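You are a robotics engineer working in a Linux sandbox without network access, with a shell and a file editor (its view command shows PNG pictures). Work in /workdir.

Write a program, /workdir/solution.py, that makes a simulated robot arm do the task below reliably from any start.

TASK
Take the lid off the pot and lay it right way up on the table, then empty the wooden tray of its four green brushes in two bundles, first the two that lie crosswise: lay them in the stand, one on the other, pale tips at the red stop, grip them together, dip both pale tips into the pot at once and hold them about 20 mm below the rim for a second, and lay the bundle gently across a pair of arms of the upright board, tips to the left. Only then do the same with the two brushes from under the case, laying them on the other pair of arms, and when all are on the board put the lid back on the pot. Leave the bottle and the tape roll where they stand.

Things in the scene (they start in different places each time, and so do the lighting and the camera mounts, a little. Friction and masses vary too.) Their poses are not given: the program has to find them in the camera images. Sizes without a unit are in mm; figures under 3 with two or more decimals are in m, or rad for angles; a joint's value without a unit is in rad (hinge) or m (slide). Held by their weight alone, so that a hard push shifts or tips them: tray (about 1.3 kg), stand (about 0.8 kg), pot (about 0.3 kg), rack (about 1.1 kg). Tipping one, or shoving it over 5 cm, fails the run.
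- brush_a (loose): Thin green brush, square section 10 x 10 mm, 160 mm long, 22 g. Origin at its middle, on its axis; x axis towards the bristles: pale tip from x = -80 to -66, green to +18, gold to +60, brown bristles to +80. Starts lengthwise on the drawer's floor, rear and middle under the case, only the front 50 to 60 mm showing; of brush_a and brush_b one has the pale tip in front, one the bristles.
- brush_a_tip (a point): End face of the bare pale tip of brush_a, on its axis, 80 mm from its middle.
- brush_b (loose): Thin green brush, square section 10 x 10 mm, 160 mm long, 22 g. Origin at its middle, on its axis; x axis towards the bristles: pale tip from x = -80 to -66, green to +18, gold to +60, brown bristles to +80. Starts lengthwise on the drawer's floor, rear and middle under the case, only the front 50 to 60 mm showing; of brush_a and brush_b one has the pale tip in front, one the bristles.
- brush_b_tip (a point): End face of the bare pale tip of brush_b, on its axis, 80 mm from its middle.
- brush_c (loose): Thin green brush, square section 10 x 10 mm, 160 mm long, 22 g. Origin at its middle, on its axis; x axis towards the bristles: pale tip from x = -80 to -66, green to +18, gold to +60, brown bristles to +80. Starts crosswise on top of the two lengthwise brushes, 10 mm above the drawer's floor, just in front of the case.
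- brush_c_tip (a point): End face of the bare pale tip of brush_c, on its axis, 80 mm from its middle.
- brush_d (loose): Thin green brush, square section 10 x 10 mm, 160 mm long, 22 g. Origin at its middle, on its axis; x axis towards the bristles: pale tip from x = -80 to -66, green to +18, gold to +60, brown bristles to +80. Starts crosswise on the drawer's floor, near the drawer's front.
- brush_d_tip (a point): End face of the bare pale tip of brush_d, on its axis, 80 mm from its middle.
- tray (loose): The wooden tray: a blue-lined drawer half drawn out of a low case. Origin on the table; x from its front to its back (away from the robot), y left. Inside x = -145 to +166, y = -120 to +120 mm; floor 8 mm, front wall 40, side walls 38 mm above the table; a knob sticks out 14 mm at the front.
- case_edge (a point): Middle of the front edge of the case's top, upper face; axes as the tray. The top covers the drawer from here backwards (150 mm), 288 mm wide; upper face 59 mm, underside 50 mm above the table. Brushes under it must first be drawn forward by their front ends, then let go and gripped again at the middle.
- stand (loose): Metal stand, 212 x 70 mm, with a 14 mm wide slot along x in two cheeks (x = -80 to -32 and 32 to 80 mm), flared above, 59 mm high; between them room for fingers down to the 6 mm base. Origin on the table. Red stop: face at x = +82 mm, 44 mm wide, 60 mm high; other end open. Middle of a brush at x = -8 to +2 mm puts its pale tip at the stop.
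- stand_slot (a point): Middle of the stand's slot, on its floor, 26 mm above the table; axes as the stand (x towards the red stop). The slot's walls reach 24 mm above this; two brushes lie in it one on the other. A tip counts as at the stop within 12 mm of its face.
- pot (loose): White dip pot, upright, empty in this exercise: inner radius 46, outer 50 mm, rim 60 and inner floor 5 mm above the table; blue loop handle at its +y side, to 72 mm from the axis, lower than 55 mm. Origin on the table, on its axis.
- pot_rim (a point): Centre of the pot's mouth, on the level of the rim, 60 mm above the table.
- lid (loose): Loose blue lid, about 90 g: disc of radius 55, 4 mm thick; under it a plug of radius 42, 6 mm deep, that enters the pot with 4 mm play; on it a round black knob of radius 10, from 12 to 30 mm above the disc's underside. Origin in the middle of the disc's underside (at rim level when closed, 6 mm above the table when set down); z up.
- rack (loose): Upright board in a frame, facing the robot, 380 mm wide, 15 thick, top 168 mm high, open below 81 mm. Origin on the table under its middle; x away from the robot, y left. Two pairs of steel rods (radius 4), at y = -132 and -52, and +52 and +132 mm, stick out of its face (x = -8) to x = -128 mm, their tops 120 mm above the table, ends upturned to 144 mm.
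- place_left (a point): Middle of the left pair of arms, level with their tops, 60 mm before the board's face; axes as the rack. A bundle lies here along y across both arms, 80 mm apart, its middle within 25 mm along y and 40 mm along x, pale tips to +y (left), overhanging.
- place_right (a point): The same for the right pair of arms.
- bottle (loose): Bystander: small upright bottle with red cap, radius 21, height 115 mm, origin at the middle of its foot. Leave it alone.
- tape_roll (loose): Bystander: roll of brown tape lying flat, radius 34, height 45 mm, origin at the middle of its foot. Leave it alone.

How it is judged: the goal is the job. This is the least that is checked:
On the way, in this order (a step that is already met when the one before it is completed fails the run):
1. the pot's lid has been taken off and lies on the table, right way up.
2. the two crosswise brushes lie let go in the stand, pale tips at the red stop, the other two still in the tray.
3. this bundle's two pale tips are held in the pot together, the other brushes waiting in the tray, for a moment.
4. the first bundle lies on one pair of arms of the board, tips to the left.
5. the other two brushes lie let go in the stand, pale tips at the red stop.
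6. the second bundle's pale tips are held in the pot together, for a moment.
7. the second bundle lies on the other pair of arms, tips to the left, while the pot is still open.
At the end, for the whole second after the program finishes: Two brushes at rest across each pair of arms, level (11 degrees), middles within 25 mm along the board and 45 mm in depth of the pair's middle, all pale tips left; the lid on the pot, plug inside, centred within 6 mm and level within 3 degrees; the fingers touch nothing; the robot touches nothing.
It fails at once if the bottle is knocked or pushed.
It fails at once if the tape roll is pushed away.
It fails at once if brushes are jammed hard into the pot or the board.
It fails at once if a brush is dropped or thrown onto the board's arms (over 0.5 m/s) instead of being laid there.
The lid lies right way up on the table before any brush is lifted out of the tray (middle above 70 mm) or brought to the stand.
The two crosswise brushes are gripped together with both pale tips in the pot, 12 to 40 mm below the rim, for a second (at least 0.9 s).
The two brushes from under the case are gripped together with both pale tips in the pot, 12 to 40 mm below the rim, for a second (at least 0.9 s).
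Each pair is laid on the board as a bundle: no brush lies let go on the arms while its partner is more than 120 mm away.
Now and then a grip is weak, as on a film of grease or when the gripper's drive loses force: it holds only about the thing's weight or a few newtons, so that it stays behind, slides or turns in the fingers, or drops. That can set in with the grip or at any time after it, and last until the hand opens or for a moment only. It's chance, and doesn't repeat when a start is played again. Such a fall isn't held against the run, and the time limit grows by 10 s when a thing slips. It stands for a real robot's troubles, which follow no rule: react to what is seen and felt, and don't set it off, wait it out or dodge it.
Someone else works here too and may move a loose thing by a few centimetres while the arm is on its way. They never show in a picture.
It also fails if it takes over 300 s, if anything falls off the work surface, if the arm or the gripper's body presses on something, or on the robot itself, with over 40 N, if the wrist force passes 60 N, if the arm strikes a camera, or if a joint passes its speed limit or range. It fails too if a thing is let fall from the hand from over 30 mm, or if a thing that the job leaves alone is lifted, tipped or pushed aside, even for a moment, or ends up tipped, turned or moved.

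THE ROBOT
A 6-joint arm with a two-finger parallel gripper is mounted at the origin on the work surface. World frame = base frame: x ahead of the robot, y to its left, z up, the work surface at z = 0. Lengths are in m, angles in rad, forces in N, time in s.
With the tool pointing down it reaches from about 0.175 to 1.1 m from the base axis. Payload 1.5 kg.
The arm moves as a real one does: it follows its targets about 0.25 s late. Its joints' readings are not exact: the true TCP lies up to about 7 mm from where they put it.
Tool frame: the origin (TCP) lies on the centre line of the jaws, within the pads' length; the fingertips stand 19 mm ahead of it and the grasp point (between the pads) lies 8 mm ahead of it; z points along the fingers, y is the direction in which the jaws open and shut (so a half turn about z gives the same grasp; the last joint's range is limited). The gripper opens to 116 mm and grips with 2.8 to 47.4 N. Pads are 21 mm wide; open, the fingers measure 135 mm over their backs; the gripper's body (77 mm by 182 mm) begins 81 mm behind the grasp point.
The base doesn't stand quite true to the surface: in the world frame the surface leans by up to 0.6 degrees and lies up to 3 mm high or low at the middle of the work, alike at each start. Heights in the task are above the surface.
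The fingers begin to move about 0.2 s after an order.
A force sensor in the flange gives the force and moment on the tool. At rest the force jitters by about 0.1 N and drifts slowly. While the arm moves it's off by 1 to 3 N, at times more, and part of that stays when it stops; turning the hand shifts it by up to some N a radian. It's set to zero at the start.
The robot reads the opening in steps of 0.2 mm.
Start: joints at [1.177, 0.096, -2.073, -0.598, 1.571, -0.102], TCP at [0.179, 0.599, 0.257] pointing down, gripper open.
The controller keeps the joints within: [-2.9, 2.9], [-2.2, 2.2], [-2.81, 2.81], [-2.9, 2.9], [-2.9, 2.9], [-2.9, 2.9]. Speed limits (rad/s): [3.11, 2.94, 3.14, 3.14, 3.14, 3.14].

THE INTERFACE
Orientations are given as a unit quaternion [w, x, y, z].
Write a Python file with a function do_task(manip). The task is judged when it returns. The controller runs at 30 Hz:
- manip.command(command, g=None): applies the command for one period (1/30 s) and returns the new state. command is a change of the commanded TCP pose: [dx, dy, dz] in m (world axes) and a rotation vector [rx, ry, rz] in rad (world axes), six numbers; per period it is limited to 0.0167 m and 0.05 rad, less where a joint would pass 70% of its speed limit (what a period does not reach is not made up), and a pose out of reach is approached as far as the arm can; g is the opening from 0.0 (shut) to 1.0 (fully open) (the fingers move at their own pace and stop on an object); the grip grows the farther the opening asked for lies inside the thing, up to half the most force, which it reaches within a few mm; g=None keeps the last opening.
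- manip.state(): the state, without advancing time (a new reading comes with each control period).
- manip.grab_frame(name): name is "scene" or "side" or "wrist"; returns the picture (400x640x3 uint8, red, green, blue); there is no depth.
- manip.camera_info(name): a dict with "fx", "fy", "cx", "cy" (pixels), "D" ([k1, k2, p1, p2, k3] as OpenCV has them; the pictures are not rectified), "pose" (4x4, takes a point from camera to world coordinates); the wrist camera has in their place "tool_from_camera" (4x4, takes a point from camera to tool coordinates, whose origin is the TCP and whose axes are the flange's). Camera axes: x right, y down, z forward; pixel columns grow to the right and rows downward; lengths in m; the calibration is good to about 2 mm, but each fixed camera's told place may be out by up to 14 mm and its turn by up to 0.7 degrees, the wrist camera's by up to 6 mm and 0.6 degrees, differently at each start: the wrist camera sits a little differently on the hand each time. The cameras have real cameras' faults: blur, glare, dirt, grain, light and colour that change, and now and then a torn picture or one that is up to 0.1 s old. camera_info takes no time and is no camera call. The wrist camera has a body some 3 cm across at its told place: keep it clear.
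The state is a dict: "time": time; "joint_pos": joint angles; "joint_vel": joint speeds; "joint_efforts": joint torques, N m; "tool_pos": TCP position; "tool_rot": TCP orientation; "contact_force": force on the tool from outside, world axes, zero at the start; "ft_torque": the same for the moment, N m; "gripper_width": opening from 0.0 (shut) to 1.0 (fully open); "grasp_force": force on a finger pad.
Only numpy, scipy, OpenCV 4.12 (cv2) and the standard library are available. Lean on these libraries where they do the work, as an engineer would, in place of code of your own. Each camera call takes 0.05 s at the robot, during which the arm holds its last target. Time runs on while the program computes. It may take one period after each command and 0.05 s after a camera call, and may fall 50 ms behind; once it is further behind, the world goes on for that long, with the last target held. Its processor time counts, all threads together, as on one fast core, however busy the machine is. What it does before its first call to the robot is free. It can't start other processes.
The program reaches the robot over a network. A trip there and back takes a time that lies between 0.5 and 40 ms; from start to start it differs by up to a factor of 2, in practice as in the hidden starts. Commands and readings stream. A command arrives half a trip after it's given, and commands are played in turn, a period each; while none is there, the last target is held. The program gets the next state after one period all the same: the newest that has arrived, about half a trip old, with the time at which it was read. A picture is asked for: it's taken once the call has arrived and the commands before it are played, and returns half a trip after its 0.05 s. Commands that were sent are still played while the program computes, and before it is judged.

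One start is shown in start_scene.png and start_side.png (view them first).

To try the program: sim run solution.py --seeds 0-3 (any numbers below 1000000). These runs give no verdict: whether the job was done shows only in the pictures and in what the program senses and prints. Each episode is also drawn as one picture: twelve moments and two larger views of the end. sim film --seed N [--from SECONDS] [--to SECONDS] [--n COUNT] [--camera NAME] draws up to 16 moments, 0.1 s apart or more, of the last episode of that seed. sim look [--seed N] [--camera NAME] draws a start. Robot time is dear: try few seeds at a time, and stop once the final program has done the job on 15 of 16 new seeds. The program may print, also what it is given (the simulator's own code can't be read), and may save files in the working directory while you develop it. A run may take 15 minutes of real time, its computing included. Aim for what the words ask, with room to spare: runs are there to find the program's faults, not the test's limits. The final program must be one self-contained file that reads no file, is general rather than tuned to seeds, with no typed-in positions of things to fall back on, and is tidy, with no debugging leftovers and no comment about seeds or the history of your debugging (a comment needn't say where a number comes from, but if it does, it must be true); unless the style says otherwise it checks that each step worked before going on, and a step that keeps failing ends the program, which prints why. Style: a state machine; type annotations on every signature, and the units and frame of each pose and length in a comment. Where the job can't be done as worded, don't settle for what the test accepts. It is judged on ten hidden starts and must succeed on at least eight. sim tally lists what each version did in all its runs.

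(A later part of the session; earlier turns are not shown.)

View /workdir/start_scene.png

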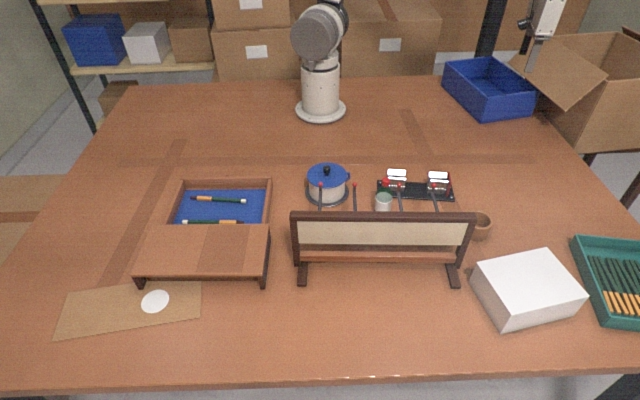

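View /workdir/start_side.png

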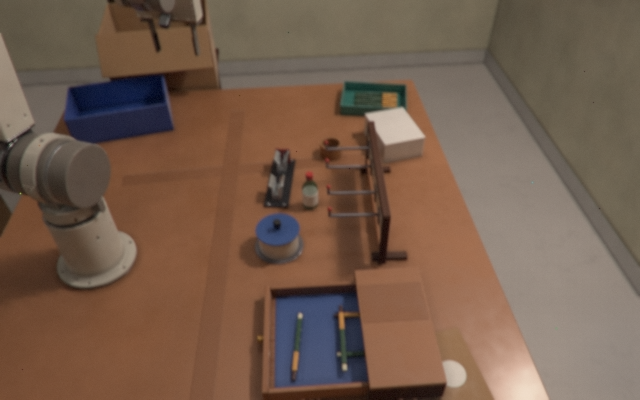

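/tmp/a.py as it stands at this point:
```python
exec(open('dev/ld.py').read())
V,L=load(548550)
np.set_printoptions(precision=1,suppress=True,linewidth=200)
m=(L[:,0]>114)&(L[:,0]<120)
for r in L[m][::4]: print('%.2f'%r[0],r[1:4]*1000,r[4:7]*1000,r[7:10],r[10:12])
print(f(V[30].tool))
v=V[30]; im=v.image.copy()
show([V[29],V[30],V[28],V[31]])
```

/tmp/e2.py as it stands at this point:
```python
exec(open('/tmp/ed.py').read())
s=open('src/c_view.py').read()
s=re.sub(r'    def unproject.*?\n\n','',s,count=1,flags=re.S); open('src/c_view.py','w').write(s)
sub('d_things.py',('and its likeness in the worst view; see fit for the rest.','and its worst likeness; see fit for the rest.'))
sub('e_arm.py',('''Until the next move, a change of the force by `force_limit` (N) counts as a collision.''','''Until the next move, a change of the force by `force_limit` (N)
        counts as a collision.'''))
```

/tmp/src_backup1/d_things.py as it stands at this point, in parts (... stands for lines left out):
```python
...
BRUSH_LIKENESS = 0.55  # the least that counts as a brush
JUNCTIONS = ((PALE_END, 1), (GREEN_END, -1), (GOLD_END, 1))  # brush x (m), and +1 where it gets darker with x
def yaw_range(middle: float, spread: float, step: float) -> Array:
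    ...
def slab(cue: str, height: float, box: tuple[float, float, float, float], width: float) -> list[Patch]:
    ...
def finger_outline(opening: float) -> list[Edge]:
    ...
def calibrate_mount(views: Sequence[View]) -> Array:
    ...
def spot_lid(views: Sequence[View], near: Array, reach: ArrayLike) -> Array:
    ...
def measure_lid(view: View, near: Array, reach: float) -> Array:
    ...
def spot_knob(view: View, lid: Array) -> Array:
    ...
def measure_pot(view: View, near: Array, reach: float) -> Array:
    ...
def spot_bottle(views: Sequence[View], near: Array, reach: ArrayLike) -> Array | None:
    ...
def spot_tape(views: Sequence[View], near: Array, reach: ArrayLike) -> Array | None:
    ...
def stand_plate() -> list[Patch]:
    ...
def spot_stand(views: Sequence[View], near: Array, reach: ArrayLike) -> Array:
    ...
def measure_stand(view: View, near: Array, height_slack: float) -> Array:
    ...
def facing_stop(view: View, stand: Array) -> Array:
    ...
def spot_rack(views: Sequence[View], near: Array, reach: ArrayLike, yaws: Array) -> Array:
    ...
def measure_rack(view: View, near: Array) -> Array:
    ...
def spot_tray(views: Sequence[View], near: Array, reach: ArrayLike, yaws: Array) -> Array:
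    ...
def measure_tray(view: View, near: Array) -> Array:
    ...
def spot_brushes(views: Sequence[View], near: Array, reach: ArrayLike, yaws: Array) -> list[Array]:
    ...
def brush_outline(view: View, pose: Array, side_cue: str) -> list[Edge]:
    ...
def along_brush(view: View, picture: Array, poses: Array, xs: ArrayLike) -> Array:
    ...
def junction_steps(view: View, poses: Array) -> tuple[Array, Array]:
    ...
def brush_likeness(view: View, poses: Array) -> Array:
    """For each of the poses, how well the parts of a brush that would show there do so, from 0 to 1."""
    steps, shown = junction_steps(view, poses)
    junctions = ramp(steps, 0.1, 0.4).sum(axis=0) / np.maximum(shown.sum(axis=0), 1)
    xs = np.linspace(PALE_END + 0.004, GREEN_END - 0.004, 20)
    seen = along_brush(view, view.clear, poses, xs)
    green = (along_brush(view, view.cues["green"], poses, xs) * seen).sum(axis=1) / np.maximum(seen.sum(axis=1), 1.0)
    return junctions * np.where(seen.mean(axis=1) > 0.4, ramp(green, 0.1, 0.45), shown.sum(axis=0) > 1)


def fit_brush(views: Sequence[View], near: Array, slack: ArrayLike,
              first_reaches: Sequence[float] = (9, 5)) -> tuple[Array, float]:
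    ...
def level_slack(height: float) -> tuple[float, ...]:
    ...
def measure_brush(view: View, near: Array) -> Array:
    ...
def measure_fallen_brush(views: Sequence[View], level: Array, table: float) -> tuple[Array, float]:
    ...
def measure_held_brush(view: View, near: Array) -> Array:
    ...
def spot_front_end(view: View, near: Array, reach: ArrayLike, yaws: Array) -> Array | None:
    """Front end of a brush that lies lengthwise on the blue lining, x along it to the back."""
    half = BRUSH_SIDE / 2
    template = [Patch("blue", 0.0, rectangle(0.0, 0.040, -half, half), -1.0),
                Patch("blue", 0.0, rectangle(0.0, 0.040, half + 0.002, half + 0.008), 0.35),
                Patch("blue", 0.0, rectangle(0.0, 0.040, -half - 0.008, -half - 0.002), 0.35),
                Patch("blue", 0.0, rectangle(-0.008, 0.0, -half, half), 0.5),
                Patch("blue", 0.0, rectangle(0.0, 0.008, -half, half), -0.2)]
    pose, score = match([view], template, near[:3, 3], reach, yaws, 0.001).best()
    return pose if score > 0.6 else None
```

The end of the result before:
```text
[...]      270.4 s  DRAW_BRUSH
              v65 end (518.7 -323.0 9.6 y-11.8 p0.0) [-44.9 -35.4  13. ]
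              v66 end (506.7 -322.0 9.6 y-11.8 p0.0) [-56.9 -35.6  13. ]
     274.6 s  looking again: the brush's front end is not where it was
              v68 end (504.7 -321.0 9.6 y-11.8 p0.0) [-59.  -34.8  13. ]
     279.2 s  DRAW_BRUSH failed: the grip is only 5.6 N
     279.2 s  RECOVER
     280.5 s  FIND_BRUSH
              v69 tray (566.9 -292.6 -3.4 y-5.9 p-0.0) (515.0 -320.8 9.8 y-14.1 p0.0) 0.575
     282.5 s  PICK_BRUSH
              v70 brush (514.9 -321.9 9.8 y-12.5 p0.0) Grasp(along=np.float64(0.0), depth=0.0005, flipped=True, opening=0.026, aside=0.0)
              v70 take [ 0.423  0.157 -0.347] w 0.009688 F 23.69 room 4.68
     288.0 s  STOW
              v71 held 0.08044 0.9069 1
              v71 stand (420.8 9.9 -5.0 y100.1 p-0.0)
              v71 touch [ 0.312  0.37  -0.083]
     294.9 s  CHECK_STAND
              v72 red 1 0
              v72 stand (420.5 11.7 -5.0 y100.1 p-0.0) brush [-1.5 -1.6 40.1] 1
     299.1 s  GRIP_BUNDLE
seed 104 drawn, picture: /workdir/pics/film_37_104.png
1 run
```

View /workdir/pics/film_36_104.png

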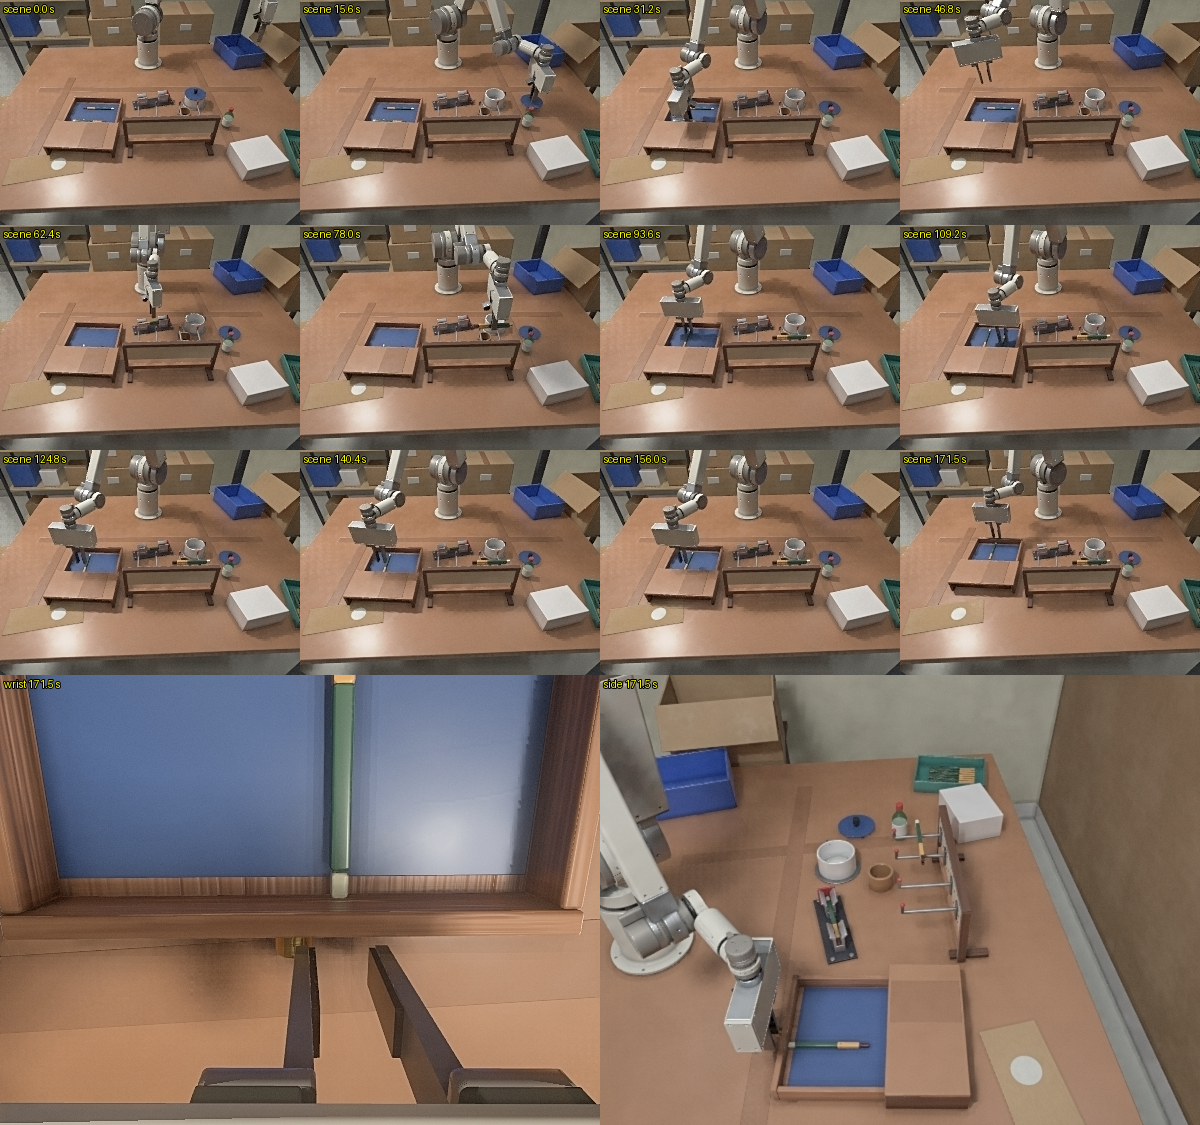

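```bash
cd /workdir && cut -c1-190 d104.txt | sed '/CHECK_RACK/,$d'
```

```text
seed 104: stopped at 300.01 s: out of time (300.01 s, 5.54 s of it while the program computed)
  peaks (forces smoothed over 0.04 s; joint_speed as a share of its limit): {'wrist_N': 37.64, 'joint_speed': 0.58}
  printed:
    /workdir/data/r_222675199.pkl
       0.0 s  SURVEY
              v2 scene (568.0 -292.0 0.0 y-5.0 p0.0) (420.0 12.0 0.0 y100.0 p-0.0) (432.0 230.0 0.0 y0.0 p-0.0) (710.0 70.0 0.0 y0.0 p-0.0) (606.0 348.0 0.0 y0.0 p-0.0)
       6.4 s  LID_OFF
              v3 lid (429.6 228.5 53.2 y0.0 p-0.0) knob [-1.  1.]
              v3 take [ 0.3  0.3 -0.6] w 0.01938 F 23.7 room 9
              v4 load [-0.487 -0.124 -0.22 ]
              v4 touch [ 0.2  0.8 -0.5]
              v5 lid (486.6 402.5 -3.4 y0.0 p-0.0) (486.0 402.0 -1.4 y90.0 p-0.0)
      20.5 s  CHECK_STAND
              v6 red 1 0
              v6 stand (420.5 11.8 -4.8 y100.2 p-0.0) brush [-7.8 -0.6 25.4] 0
      23.5 s  FIND_BRUSH
              v7 tray (566.6 -293.3 -1.6 y-5.9 p-0.0) (571.0 -299.5 20.1 y84.3 p-0.0) 1 (468.3 -268.7 8.8 y-95.3 p0.0) 0.9342
      26.3 s  PICK_BRUSH
              v8 brush (568.9 -300.3 20.1 y82.3 p-0.0) Grasp(along=np.float64(0.0), depth=0.0005, flipped=False, opening=0.026, aside=0.0)
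              v8 take [-0.6  0.8 -0.6] w 0.009688 F 23.69 room 13.26
      32.5 s  STOW
              v9 held -0.1311 -2.22 1
              v9 stand (420.5 10.9 -5.5 y100.1 p-0.0)
              v9 touch [-0.4  0.5  1. ]
      40.9 s  CHECK_STAND
              v10 red 1 0
              v10 stand (420.3 11.7 -4.8 y100.2 p-0.0) brush [-0.4  0.3 29.6] 1
      42.8 s  FIND_BRUSH
              v11 tray (567.0 -292.6 -3.3 y-5.8 p-0.0) (467.5 -268.7 8.1 y-94.9 p0.0) 0.9121
      45.6 s  PICK_BRUSH
              v12 brush (466.9 -270.1 8.1 y-96.2 p0.0) Grasp(along=np.float64(0.0), depth=0.0005, flipped=False, opening=0.026, aside=0.0)
              v12 take [ 0.2  0.4 -0.6] w 0.009688 F 23.69 room 2.882
      52.1 s  STOW
              v13 held 0.3227 -2.93 1
              v13 stand (420.6 10.9 -5.6 y100.3 p-0.0)
              v13 touch [ 0.2  0.4 -0.8]
      58.8 s  CHECK_STAND
              v14 red 1 0
              v14 stand (420.4 11.7 -5.1 y100.2 p-0.0) brush [-0.4 -0.1 40. ] 1
      60.7 s  GRIP_BUNDLE
              v15 stand (420.5 10.8 -5.1 y100.2 p-0.0)
              v15 take [ 0.003  0.396 -0.074] w 0.009878 F 23.7 room 19
              v15 bodyroom [18, 18] [-289.5  -59.2   -5.1] [-280.4  158.5   -6.8] [ 299.  -242.2    5.1]
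              v16 held 0.7642 -2.134 1
              v16 left 0
      67.4 s  DIP
              v17 held -0.07966 -1.562 1
              v17 pot (429.5 229.1 -6.8 y0.0 p-0.0) 0.9688 [0.9 0.9] [-0.1  0.7  0. ]
              v17 diproom 10.75
              v18 held 0.09081 -1.93 0.5414
      71.2 s  DIP failed: the brush has moved in the fingers
      71.2 s  RECOVER
      72.6 s  PUT_DOWN
      80.9 s  SEARCH_BRUSH
              v21 stray (246.5 332.0 2.7 y-88.0 p0.0) (245.4 331.5 6.6 y-90.0 p0.0) 1
      88.3 s  PICK_BRUSH
              v22 brush (245.6 330.5 6.6 y-90.3 p0.0) Grasp(along=np.float64(0.0), depth=0.003, flipped=False, opening=0.026, aside=0.0)
              v22 take [ 0.3  0.4 -0.6] w 0.009878 F 23.69 room 10.99
      97.2 s  STOW
              v23 held 0.2316 -2.174 1
              v23 stand (420.5 11.1 -5.5 y100.2 p-0.0)
              v23 touch [-0.8  0.7 -0. ]
     103.5 s  CHECK_STAND
              v24 red 1 0
              v24 stand (420.4 11.8 -4.1 y100.2 p-0.0) brush [ 0.  -0.  30.2] 1
     105.5 s  FIND_BRUSH
     105.5 s  SEARCH_BRUSH
              v27 stray (245.1 331.9 3.1 y-92.0 p0.0) (245.5 331.4 -4.0 y-90.1 p0.0) 1
     112.8 s  PICK_BRUSH
              v28 brush (246.1 329.9 -4.0 y-90.8 p0.0) Grasp(along=np.float64(0.0), depth=0.003, flipped=False, opening=0.026, aside=0.0)
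              v28 take [1.1 1.2 5.1] w 0.009498 F 23.68 room -0.1471
     122.4 s  STOW
              v29 held 1.037 -3.605 1
              v29 stand (420.5 11.0 -5.3 y100.4 p-0.0)
              v29 touch [ 0.4  0.2 -1. ]
     128.8 s  CHECK_STAND
              v30 red 1 0
              v30 stand (420.3 11.7 -4.1 y100.2 p-0.0) brush [-0.3 -1.5 38.8] 1
     130.8 s  GRIP_BUNDLE
              v31 stand (420.5 10.8 -4.1 y100.2 p-0.0)
     134.9 s  GRIP_BUNDLE failed: the grip is only 8.2 N
     134.9 s  RECOVER
     136.3 s  CHECK_STAND
              v32 red 1 0
              v32 stand (420.4 11.6 -4.8 y100.2 p-0.0) brush [-0.4  0.2 40.6] 1
     138.0 s  GRIP_BUNDLE
              v33 stand (420.5 10.9 -4.8 y100.2 p-0.0)
              v33 take [-0.     0.387 -0.081] w 0.009878 F 23.7 room 19
              v33 bodyroom [18, 18] [-289.5  -59.1   -4.8] [-280.5  159.1   -6.8] [ 299.  -242.2    4.8]
              v34 held 1.325 -1.619 1
              v34 left 0
     144.7 s  DIP
              v35 held -0.04081 -1.464 1
              v35 pot (429.5 229.2 -6.8 y0.0 p-0.0) 0.9766 [0.9 0.9] [-0.055  0.06   0.   ]
              v35 diproom 10.36
              v36 held 0.1494 -1.625 0.5011
     148.5 s  DIP failed: the brush has moved in the fingers
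     148.5 s  RECOVER
     149.9 s  PUT_DOWN
     158.5 s  SEARCH_BRUSH
              v39 stray (246.4 332.0 3.6 y-88.0 p0.0) (245.5 331.4 5.8 y-90.0 p0.0) 1
     166.3 s  PICK_BRUSH
              v40 brush (245.8 330.0 5.8 y-90.2 p0.0) Grasp(along=np.float64(0.0), depth=0.003, flipped=False, opening=0.026, aside=0.0)
              v40 take [ 0.2  0.4 -0.6] w 0.009878 F 23.68 room 9.216
     175.2 s  STOW
              v41 held -0.08071 -2.009 1
              v41 stand (420.5 10.8 -5.1 y100.2 p-0.0)
              v41 touch [ 0.4  0.4 -1.4]
     181.8 s  CHECK_STAND
              v42 red 1 0
              v42 stand (420.4 11.7 -5.0 y100.2 p-0.0) brush [-0.5 -0.  29.9] 1
     183.7 s  FIND_BRUSH
     183.7 s  SEARCH_BRUSH
              v45 stray (244.9 332.0 3.6 y-92.0 p0.0) (245.3 331.4 -4.1 y-90.2 p0.0) 1
     190.9 s  PICK_BRUSH
              v46 brush (245.9 330.0 -4.1 y-90.8 p0.0) Grasp(along=np.float64(0.0), depth=0.003, flipped=False, opening=0.026, aside=0.0)
              v46 take [1.  1.3 5.1] w 0.009688 F 23.68 room -0.6748
     200.5 s  STOW
              v47 held 1.013 -3.684 1
              v47 stand (420.6 10.8 -5.1 y100.4 p-0.0)
              v47 touch [ 0.4  0.4 -1.3]
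     207.0 s  CHECK_STAND
              v48 red 1 0
              v48 stand (420.4 11.7 -4.8 y100.2 p-0.0) brush [-0.4 -1.2 39.6] 1
     208.9 s  GRIP_BUNDLE
              v49 stand (420.5 10.9 -4.8 y100.2 p-0.0)
              v49 take [-0.049  0.393  0.146] w 0.009878 F 23.69 room 19
              v49 bodyroom [18, 18] [-289.5  -59.1   -4.8] [-280.5  159.2   -6.8] [ 299.1 -242.1    4.8]
              v50 held 1.047 -2.416 1
              v50 left 0
     215.5 s  DIP
              v51 held -0.0476 -2.029 1
              v51 pot (429.6 229.1 -6.8 y0.0 p-0.0) 0.9739 [0.9 0.9] [ 0.077 -0.082  0.   ]
              v51 diproom 10.72
              v52 held 0.131 -2.414 0.5872
              v52 pot (430.6 227.0 -6.8 y0.0 p-0.0) 0.7107 [0.7 0.4] [ 1.  -2.1  0. ]
              v52 diproom 10.63
              v53 held -0.01227 -2.567 0.9548
     222.1 s  the tips are 16 and 24 mm below the rim
     223.4 s  HANG
              v54 held -0.08154 -2.319 1
              v54 rack (708.5 66.8 -7.1 y-1.5 p0.0) -0.007062
              v54 touch [0.5 0.4 0.9]
```

```bash
cd /workdir && cat > /tmp/a.py <<'E'
exec(open('dev/ld.py').read())
V,L=load(675199)
np.set_printoptions(precision=2,suppress=True,linewidth=200)
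def rep(v,P):
    xs=np.linspace(PALE_END+.004,GREEN_END-.004,6)
    print('steps',junction_steps(v,P[None])[0].ravel(),'green',along_brush(v,v.cues['green'],P[None],xs)[0],'clear',along_brush(v,v.clear,P[None],xs)[0].mean())
    c=np.array([along_brush(v,np.ascontiguousarray(v.cues['colour'][...,k]),P[None],np.r_[-.073,xs,.03,.05,.07])[0][:10] for k in range(3)]); print(c)
    print(np.array([along_brush(v,np.ascontiguousarray(v.image[...,k]).astype(np.float32),P[None],np.r_[-.073,xs,.03,.05,.07])[0][:10] for k in range(3)]).round())
P=make_pose((.5135,-.3229,.0102),np.radians(-7.1))
rep(V[58],P);rep(V[64],P)
rep(V[60],make_pose((.5218,-.236,.0102),np.radians(173.9)))
H=np.linalg.inv(Grasp(0,BUNDLE_DEPTH).on(np.eye(4)))
for k in (17,18,36): rep(V[k],V[k].tool@H)
show([V[18],cue(V[18]),V[58],cue(V[58]),V[66],cue(V[66])])
E
python3 /tmp/a.py
```

View /workdir/pics/t.png

```text
steps [0.25 0.78 0.88] green [0.08 0.   0.01 0.23 0.67 0.65 0.   0.   0.   0.02 0.6  0.95] clear 1.0
[[1.82 0.89 0.96 0.96 0.92 0.94 1.06 2.12 2.05 0.71]
 [1.77 0.96 1.05 1.06 1.04 1.09 1.15 1.64 1.59 0.68]
 [1.69 1.01 1.16 1.17 1.1  1.04 1.03 1.16 1.16 0.83]]
[[190.  88.  96.  95.  90.  93. 108. 212. 208.  70.]
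 [186.  96. 105. 106. 103. 108. 117. 165. 162.  67.]
 [173. 101. 113. 115. 108. 101. 103. 114. 115.  81.]]
steps [0.24 0.78 0.9 ] green [0.08 0.01 0.05 0.22 0.69 0.71 0.   0.   0.   0.03 0.61 0.96] clear 1.0
[[1.77 0.87 0.92 0.9  0.87 0.9  1.03 2.11 2.05 0.7 ]
 [1.72 0.93 1.01 1.01 0.98 1.05 1.12 1.64 1.62 0.68]
 [1.65 0.98 1.11 1.1  1.04 0.99 1.01 1.16 1.16 0.82]]
[[188.  87.  92.  91.  87.  90. 105. 213. 210.  69.]
 [182.  94. 102. 101.  99. 104. 115. 166. 167.  68.]
 [172. 100. 111. 110. 102.  98. 103. 117. 117.  81.]]
steps [0.78 1.03 0.92] green [0.37 0.81 1.   0.96 1.   0.98 1.   1.   1.   1.   1.   1.  ] clear 1.0
[[0.46 0.32 0.3  0.33 0.34 0.41 0.51 1.8  1.9  0.61]
 [0.46 0.43 0.44 0.48 0.49 0.57 0.62 1.37 1.43 0.5 ]
 [0.54 0.52 0.49 0.5  0.5  0.54 0.54 0.96 0.94 0.59]]
[[ 37.  31.  28.  32.  34.  41.  52. 186. 194.  62.]
 [ 37.  42.  42.  47.  49.  57.  63. 145. 147.  50.]
 [ 47.  51.  47.  49.  50.  54.  55. 102.  94.  58.]]
steps [ 0.63  0.   -0.  ] green [0.26 0.01 1.   1.   1.   0.   0.32 0.07 1.   1.   1.   1.  ] clear 0.6041667
[[1.48 0.87 0.97 0.44 0.24 0.16 0.   0.37 0.54 0.87]
 [1.4  0.88 0.93 0.53 0.34 0.21 0.   0.21 0.45 0.78]
 [1.19 0.81 0.89 0.41 0.25 0.17 0.   0.09 0.39 0.69]]
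[[123.  73.  81.  37.  19.  14.   0.  30.  45.  73.]
 [115.  72.  77.  43.  27.  18.   0.  17.  37.  64.]
 [ 95.  65.  71.  33.  20.  14.   0.   7.  31.  56.]]
steps [ 0.53  0.   -0.  ] green [0.27 0.   1.   0.   0.47 0.   0.25 0.   0.88 0.77 0.97 1.  ] clear 0.6041667
[[1.15 0.7  0.82 0.27 0.   0.08 0.01 0.56 0.54 0.86]
 [1.03 0.69 0.74 0.29 0.   0.13 0.02 0.41 0.37 0.6 ]
 [0.81 0.62 0.68 0.21 0.   0.09 0.   0.28 0.27 0.41]]
[[101.  62.  72.  24.   0.   7.   1.  50.  48.  75.]
 [ 93.  62.  67.  26.   0.  12.   1.  37.  33.  54.]
 [ 75.  59.  63.  20.   0.   8.   0.  27.  25.  38.]]
steps [ 0.45  0.   -0.  ] green [0.21 0.   0.97 0.   0.18 0.   0.2  0.   0.79 0.7  0.87 1.  ] clear 0.6041667
[[1.14 0.7  0.84 0.28 0.   0.06 0.   0.57 0.54 0.87]
 [1.01 0.68 0.76 0.29 0.02 0.12 0.   0.41 0.37 0.61]
 [0.8  0.62 0.7  0.22 0.   0.07 0.   0.28 0.27 0.42]]
[[100.  61.  74.  25.   0.   6.   0.  50.  47.  76.]
 [ 91.  61.  68.  26.   2.  11.   0.  38.  33.  54.]
 [ 74.  57.  64.  21.   0.   7.   0.  27.  25.  39.]]
```

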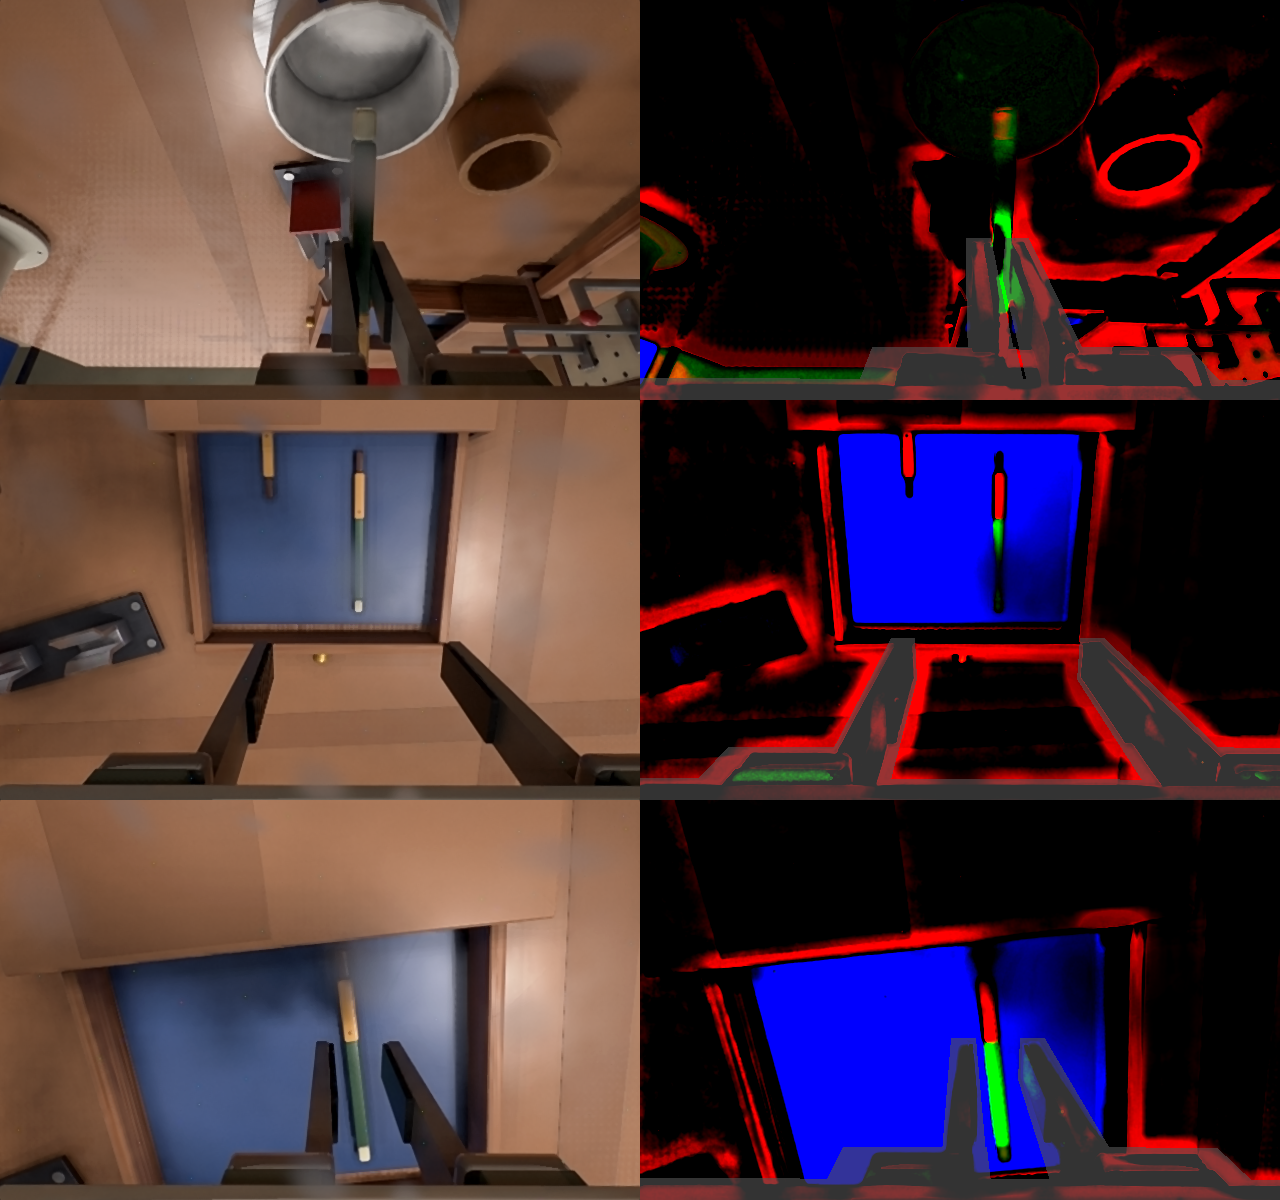

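View /workdir/pics/part_3_104.png

```bash
cd /workdir && cat > /tmp/a.py <<'E'
exec(open('dev/ld.py').read())
ims=[]
for r in runs():
    try: V,L=load(int(r[-10:-4]))
    except Exception as e: continue
    if len(V)<20: continue
    a=np.array([v.image for v in V]).astype(np.float32)
    print(r,len(V))
    ims.append(np.median(a,axis=0).astype(np.uint8))
show([cv2.resize(i,(480,300)) for i in ims],c=4)
E
python3 /tmp/a.py
```

View /workdir/pics/t.png

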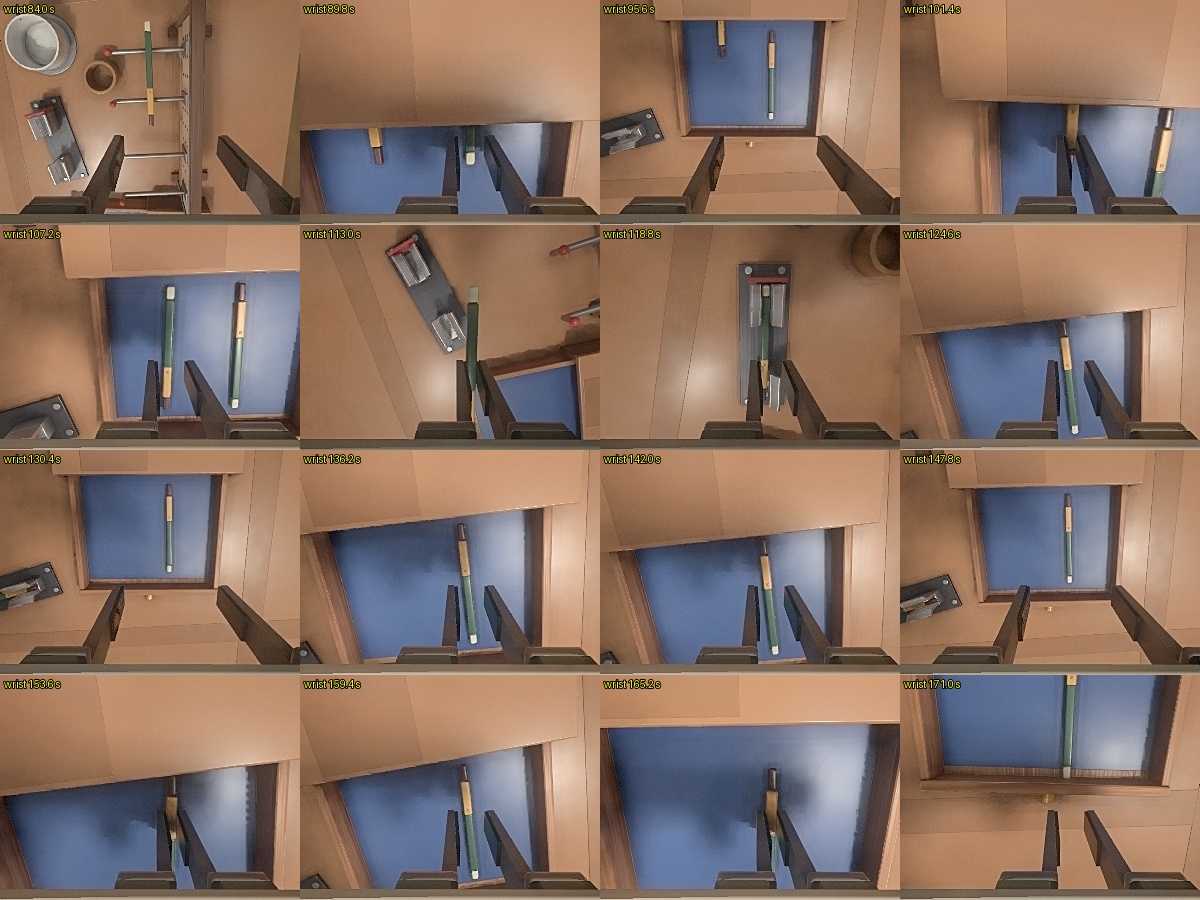

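```text
data/r_219900402.pkl 51
data/r_220232600.pkl 30
data/r_220232585.pkl 37
data/r_220232887.pkl 41
data/r_220232892.pkl 40
data/r_220689439.pkl 47
data/r_220689689.pkl 45
data/r_220689538.pkl 48
data/r_220689861.pkl 49
data/r_221016858.pkl 26
data/r_221016740.pkl 36
data/r_221017147.pkl 44
data/r_221016890.pkl 59
data/r_221548550.pkl 51
data/r_221548440.pkl 52
data/r_222675199.pkl 73
```

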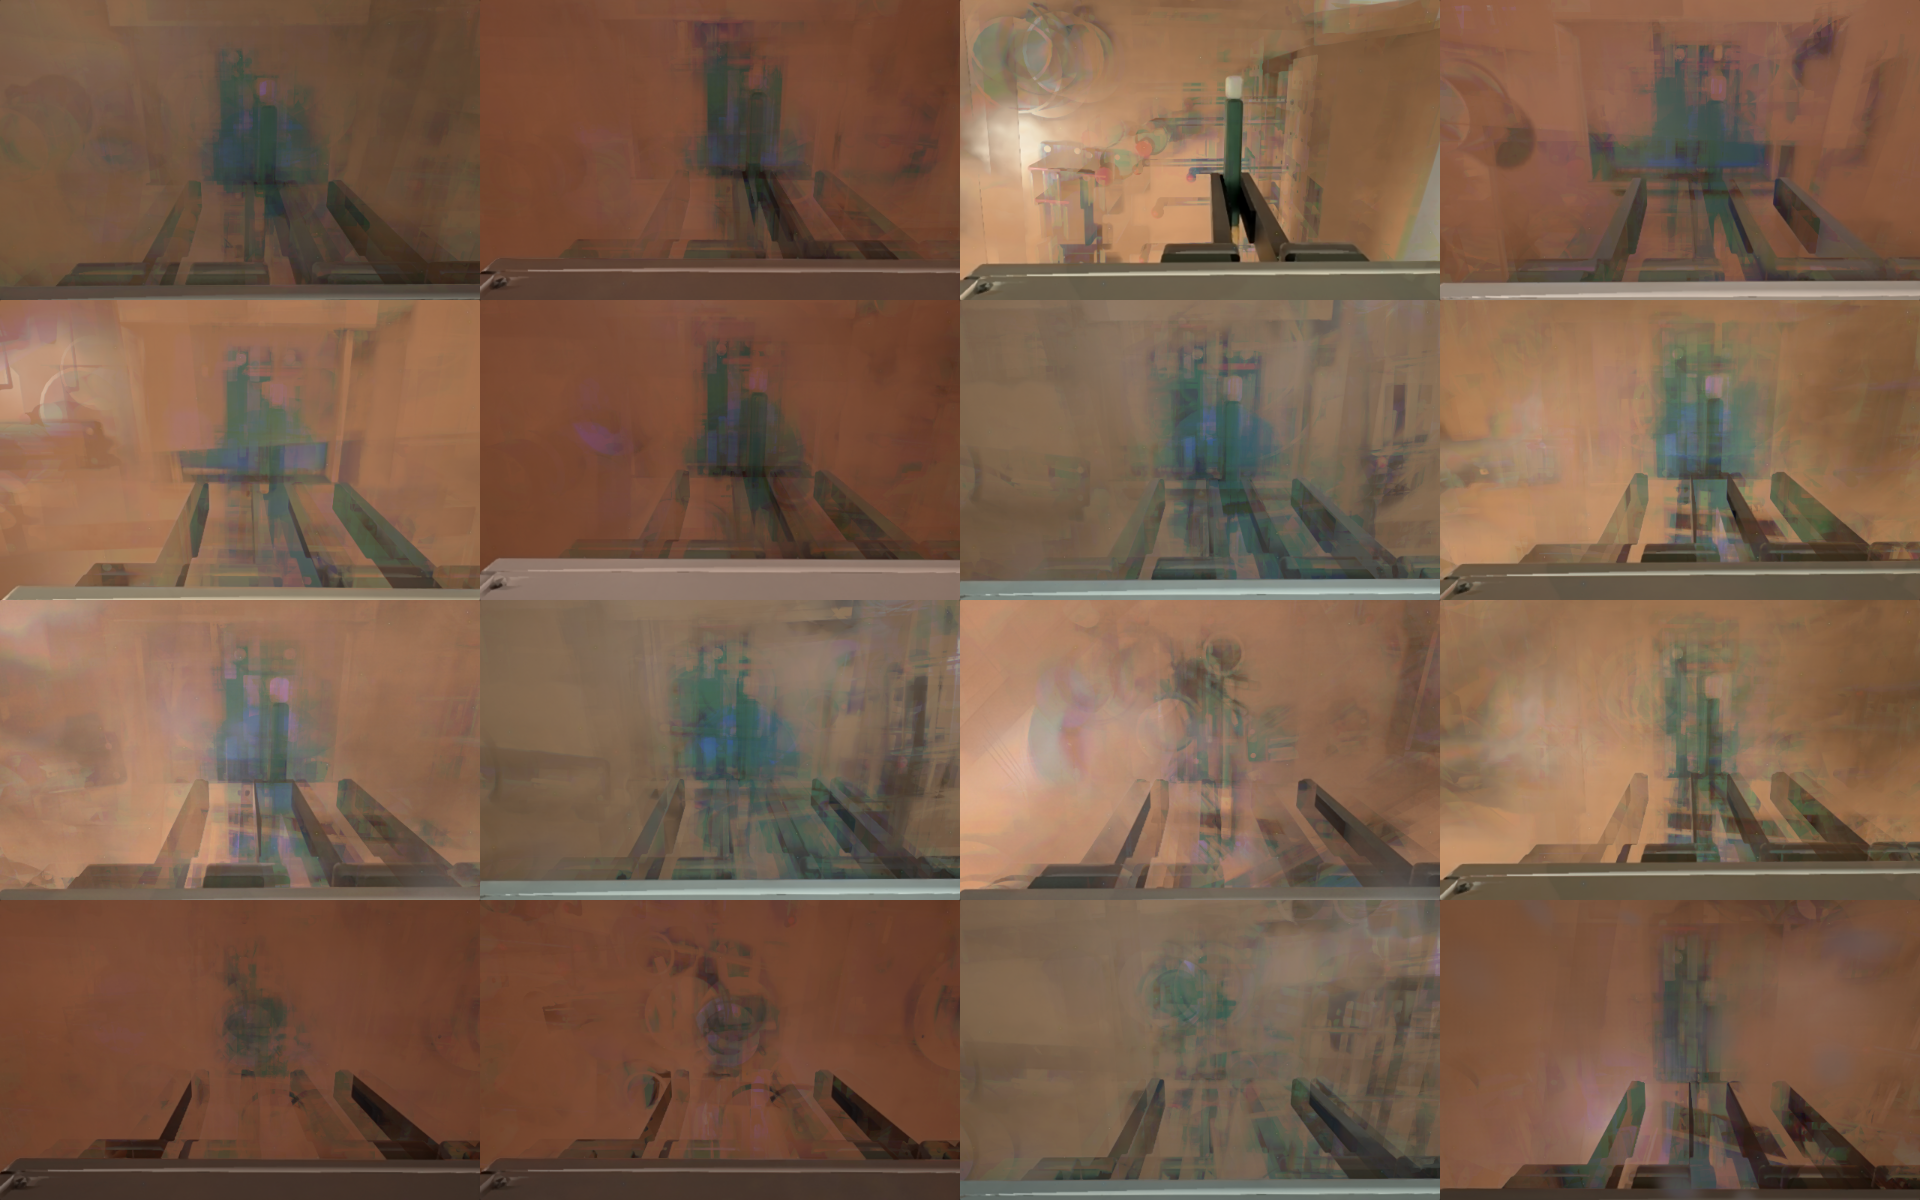

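```bash
cd /workdir && cat > /tmp/a.py <<'E'
exec(open('dev/ld.py').read())
np.set_printoptions(precision=2,suppress=True,linewidth=220)
ims=[]
for rid in (675199,900402,232600,232585,232887,232892,689439,689689,689538,689861):
    V,L=load(rid)
    a=np.array([cv2.GaussianBlur(v.image.astype(np.float32),(0,0),2) for v in V])
    sat=np.array([(x[...,0]-x[...,2])/x.sum(-1).clip(1) for x in a])
    s=np.percentile(sat,85,axis=0); s/=np.median(s[:300])
    ims.append(cv2.resize(s/1.3,(480,300)))
    if rid==675199:
        for (x,y) in ((545,62),(362,172),(515,215)):
            print(x,y,s[y,x-60:x+61:8], s[y-40:y+41:8,x])
        print(np.percentile(a[:,172,362],[0,10,50,90,100],axis=0).T, np.percentile(a[:,62,545],[0,10,50,90,100],axis=0).T)
show(ims,c=4)
E
python3 /tmp/a.py
```

View /workdir/pics/t.png

```text
545 62 [1.01 1.04 0.99 0.84 0.77 0.71 0.66 0.63 0.62 0.62 0.62 0.64 0.67 0.71 0.76 0.84] [1.19 1.02 0.8  0.66 0.61 0.62 0.72 0.91 1.09 0.96 0.98]
362 172 [0.91 0.95 0.97 0.91 0.81 0.71 0.68 0.66 0.65 0.64 0.7  0.77 0.84 0.92 0.93 0.91] [0.92 0.86 0.77 0.7  0.66 0.66 0.65 0.65 0.67 0.72 0.79]
515 215 [0.97 0.98 0.99 1.   0.98 0.9  0.78 0.7  0.67 0.67 0.69 0.77 0.91 1.04 1.1  1.08] [1.02 0.99 0.91 0.79 0.72 0.69 0.68 0.72 0.82 0.95 1.06]
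[[ 61.85  64.71  95.04 127.77 143.59]
 [ 64.33  68.03  81.87 107.54 117.5 ]
 [ 59.69  63.83  74.13 119.3  145.22]] [[ 62.37  72.34 106.74 148.71 174.55]
 [ 56.16  58.39  81.56 117.44 136.3 ]
 [ 51.4   52.8   75.5  101.8  116.01]]
```

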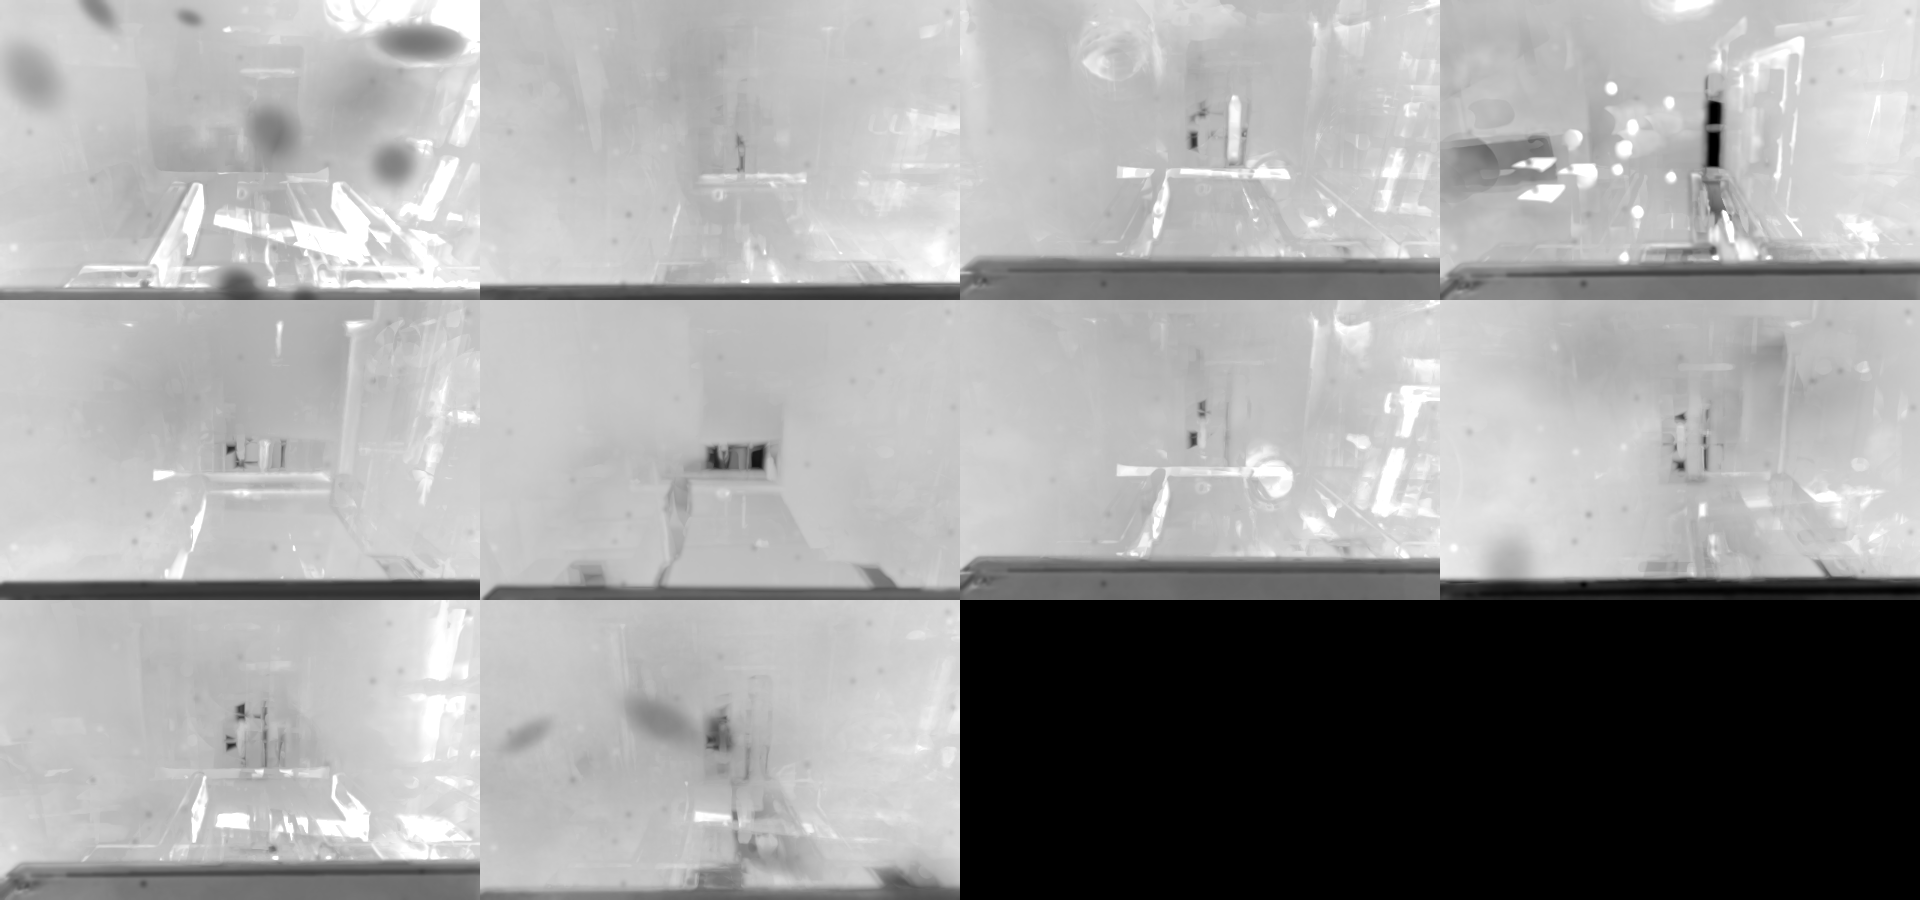

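```bash
cd /workdir && cat > dev/t_dirt.py <<'E'
exec(open('dev/ld.py').read())
from collections import defaultdict
rng=np.random.default_rng(0)
def dirty(v,px):
    yy,xx=np.indices((400,640)); a=rng.uniform(0,np.pi); R=rng.uniform(22,55); r2=R*rng.uniform(.45,1)
    u=(xx-px[0])*np.cos(a)+(yy-px[1])*np.sin(a); w=-(xx-px[0])*np.sin(a)+(yy-px[1])*np.cos(a)
    al=(rng.uniform(.35,.55)*np.exp(-((u/R)**2+(w/r2)**2)**1.5))[...,None].astype(np.float32)
    im=v.image.astype(np.float32); c=im.mean()*1.25*np.array([.97,1,1.06])*.7+.3*cv2.GaussianBlur(im,(0,0),12)
    return replace(v,image=(im*(1-al)+al*c).clip(0,255).astype(np.uint8))
def on(v,P,lo=-.08,hi=.08): return v.project(transform(P,(rng.uniform(lo,hi),0,0)))+rng.normal(0,6,2)
R=defaultdict(list); N=4
def tr(fn):
    try: return fn()
    except Unseen as e: return None
for rid in (900402,689439,689689,689538,689861,675199,548550):
    V,L=load(rid)
    tray=spot_tray(V[:3],make_pose(WORK_CENTRE),WORK_REACH,yaw_range(0,40,5)); tray[2,3]=-.003
    drawer=make_pose(((TRAY_FRONT+CASE_EDGE)/2,0,.013)); last=None;lastend=None
    for i,v in enumerate(V[3:],3):
        intray=abs(local(tray,v.tool[:3,3])[1])<.14
        if .008<v.opening<.012:
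            H=[np.linalg.inv(Grasp(0,d,fl).on(np.eye(4))) for d in (BRUSH_DEPTH,BUNDLE_DEPTH) for fl in (False,True)]
            H=[(h,tr(lambda:measure_held_brush(v,h))) for h in H]; H=[h for h in H if h[1] is not None]
            R['held clean'].append(bool(H))
            if not H: continue
            h,t=min(H,key=lambda p:abs(p[1][0,3]))
            for _ in range(N):
                r=tr(lambda:measure_held_brush(dirty(v,on(v,v.tool@h,*((-.08,0) if h[0,0]<0 else (0,.08)))),h))
                R['held'].append(r is not None)
                if r is not None: R['held ok2mm'].append(abs(r[0,3]-t[0,3])<.002)
            for sl,tu in ((.03,0),(-.03,0),(0,.3),(0,-.3)):
                R['held false accept'].append(tr(lambda:measure_held_brush(v,h@make_pose((sl,0,0),0,tu))) is not None)
        elif intray and abs(v.opening-.09)<.003 and abs(v.tool[2,3]-.22)<.005:
            def free(v):
                rough=spot_brushes([v],raised(tray@drawer,.003),(.1,.12),yaw_range(0,180,4))
                return [p for p,l in (fit_brush([v],p,level_slack(.008)) for p in rough) if l>BRUSH_LIKENESS]
            tray=tr(lambda:measure_tray(v,tray)) if tr(lambda:measure_tray(v,tray)) is not None else tray
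            F=free(v); last=F
            fe=lambda v: spot_front_end(v,tray@drawer,(.075,.1),yaw_range(yaw_of(tray),14,2))
            e=fe(v); lastend=e
            print(rid,i,len(F),None if e is None else (local(tray,e[:3,3])*1000).round())
            for P in F:
                for _ in range(N):
                    d=dirty(v,on(v,P)); G=free(d); m=[g for g in G if gap(g,P)<.004 and abs(wrap(yaw_of(g)-yaw_of(P)))<.06]
                    R['tray'].append(bool(m)); R['tray false'].append(any(min(gap(g,q) for q in F)>.006 for g in G))
                    if m: R['tray z3mm'].append(abs(m[0][2,3]-P[2,3])<.003)
                    if len(F)==1 and abs(np.sin(yaw_of(P)-yaw_of(tray)))<.3:
                        e2=fe(d); R['end false'].append(e2 is not None and not(-.03<local(tray,e2[:3,3])[0]<0 or local(tray,e2[:3,3])[0]<-.125))
            if not F and e is not None:
                for _ in range(N):
                    e2=fe(dirty(v,on(v,e,-.01,.04))); R['end'].append(e2 is not None and -.03<local(tray,e2[:3,3])[0]<0)
        elif intray and abs(v.opening-.026)<.002 and last is not None:
            if last:
                P=min(last,key=lambda p:gap(p,v.tool)); t=tr(lambda:measure_brush(v,P)); R['hover clean'].append(t is not None)
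                if t is None: continue
                for _ in range(N):
                    r=tr(lambda:measure_brush(dirty(v,on(v,P)),P)); R['hover'].append(r is not None)
                    if r is not None: R['hover ok'].append(gap(r,t)<.002)
            elif lastend is not None:
                fe=lambda v: spot_front_end(v,lastend,.012,yaw_range(yaw_of(lastend),4,1))
                t=fe(v); R['hend clean'].append(t is not None)
                if t is None: continue
                for _ in range(N):
                    r=fe(dirty(v,on(v,t,-.01,.04))); R['hend'].append(r is not None)
                    if r is not None: R['hend ok'].append(gap(r,t)<.003)
for k in sorted(R): print(k,'%d/%d'%(sum(R[k]),len(R[k])))
E
python3 dev/t_dirt.py > /tmp/before.txt; cat > /tmp/e3.py <<'E'
exec(open('/tmp/ed.py').read())
sub('d_things.py',
('''    green = (along_brush(view, view.cues["green"], poses, xs) * seen).sum(axis=1) / np.maximum(seen.sum(axis=1), 1.0)
    return junctions * np.where(seen.mean(axis=1) > 0.4, ramp(green, 0.1, 0.45), shown.sum(axis=0) > 1)
''','''    green = np.sort(along_brush(view, view.cues["green"], poses, xs) * seen, axis=1)
    greenest = green[:, -10:].mean(axis=1)  # a quarter of it, as glare or dirt on the lens may grey the rest
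    return junctions * np.where(seen.mean(axis=1) > 0.4, ramp(greenest, 0.1, 0.45), shown.sum(axis=0) > 1)
'''),
('''    template = [Patch("blue", 0.0, rectangle(0.0, 0.040, -half, half), -1.0),
                Patch("blue", 0.0, rectangle(0.0, 0.040, half + 0.002, half + 0.008), 0.35),
                Patch("blue", 0.0, rectangle(0.0, 0.040, -half - 0.008, -half - 0.002), 0.35),
                Patch("blue", 0.0, rectangle(-0.008, 0.0, -half, half), 0.5),
                Patch("blue", 0.0, rectangle(0.0, 0.008, -half, half), -0.2)]
    pose, score = match([view], template, near[:3, 3], reach, yaws, 0.001).best()
    return pose if score > 0.6 else None
''','''    templates = ([Patch("blue", 0.0, rectangle(0.0, 0.040, -half, half), -1.0),
                  Patch("blue", 0.0, rectangle(0.0, 0.040, half + 0.002, half + 0.008), 0.5),
                  Patch("blue", 0.0, rectangle(0.0, 0.040, -half - 0.008, -half - 0.002), 0.5)],
                 [Patch("blue", 0.0, rectangle(-0.008, 0.0, -half, half), 1.0),
                  Patch("blue", 0.0, rectangle(0.0, 0.008, -half, half), -1.0)])
    bar, end = (match([view], template, near[:3, 3], reach, yaws, 0.001) for template in templates)
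    pose, score = replace(bar, score=np.sqrt(bar.score.clip(0) * end.score.clip(0))).best()
    dbg('endscore', score)
    return pose if score > 0.45 else None
'''))
E
python3 /tmp/e3.py; python3 dev/t_dirt.py > /tmp/after.txt; paste <(cut -c1-50 /tmp/before.txt) /tmp/after.txt | column -t -s$'\t'
```

```text
bash: column: command not found
```

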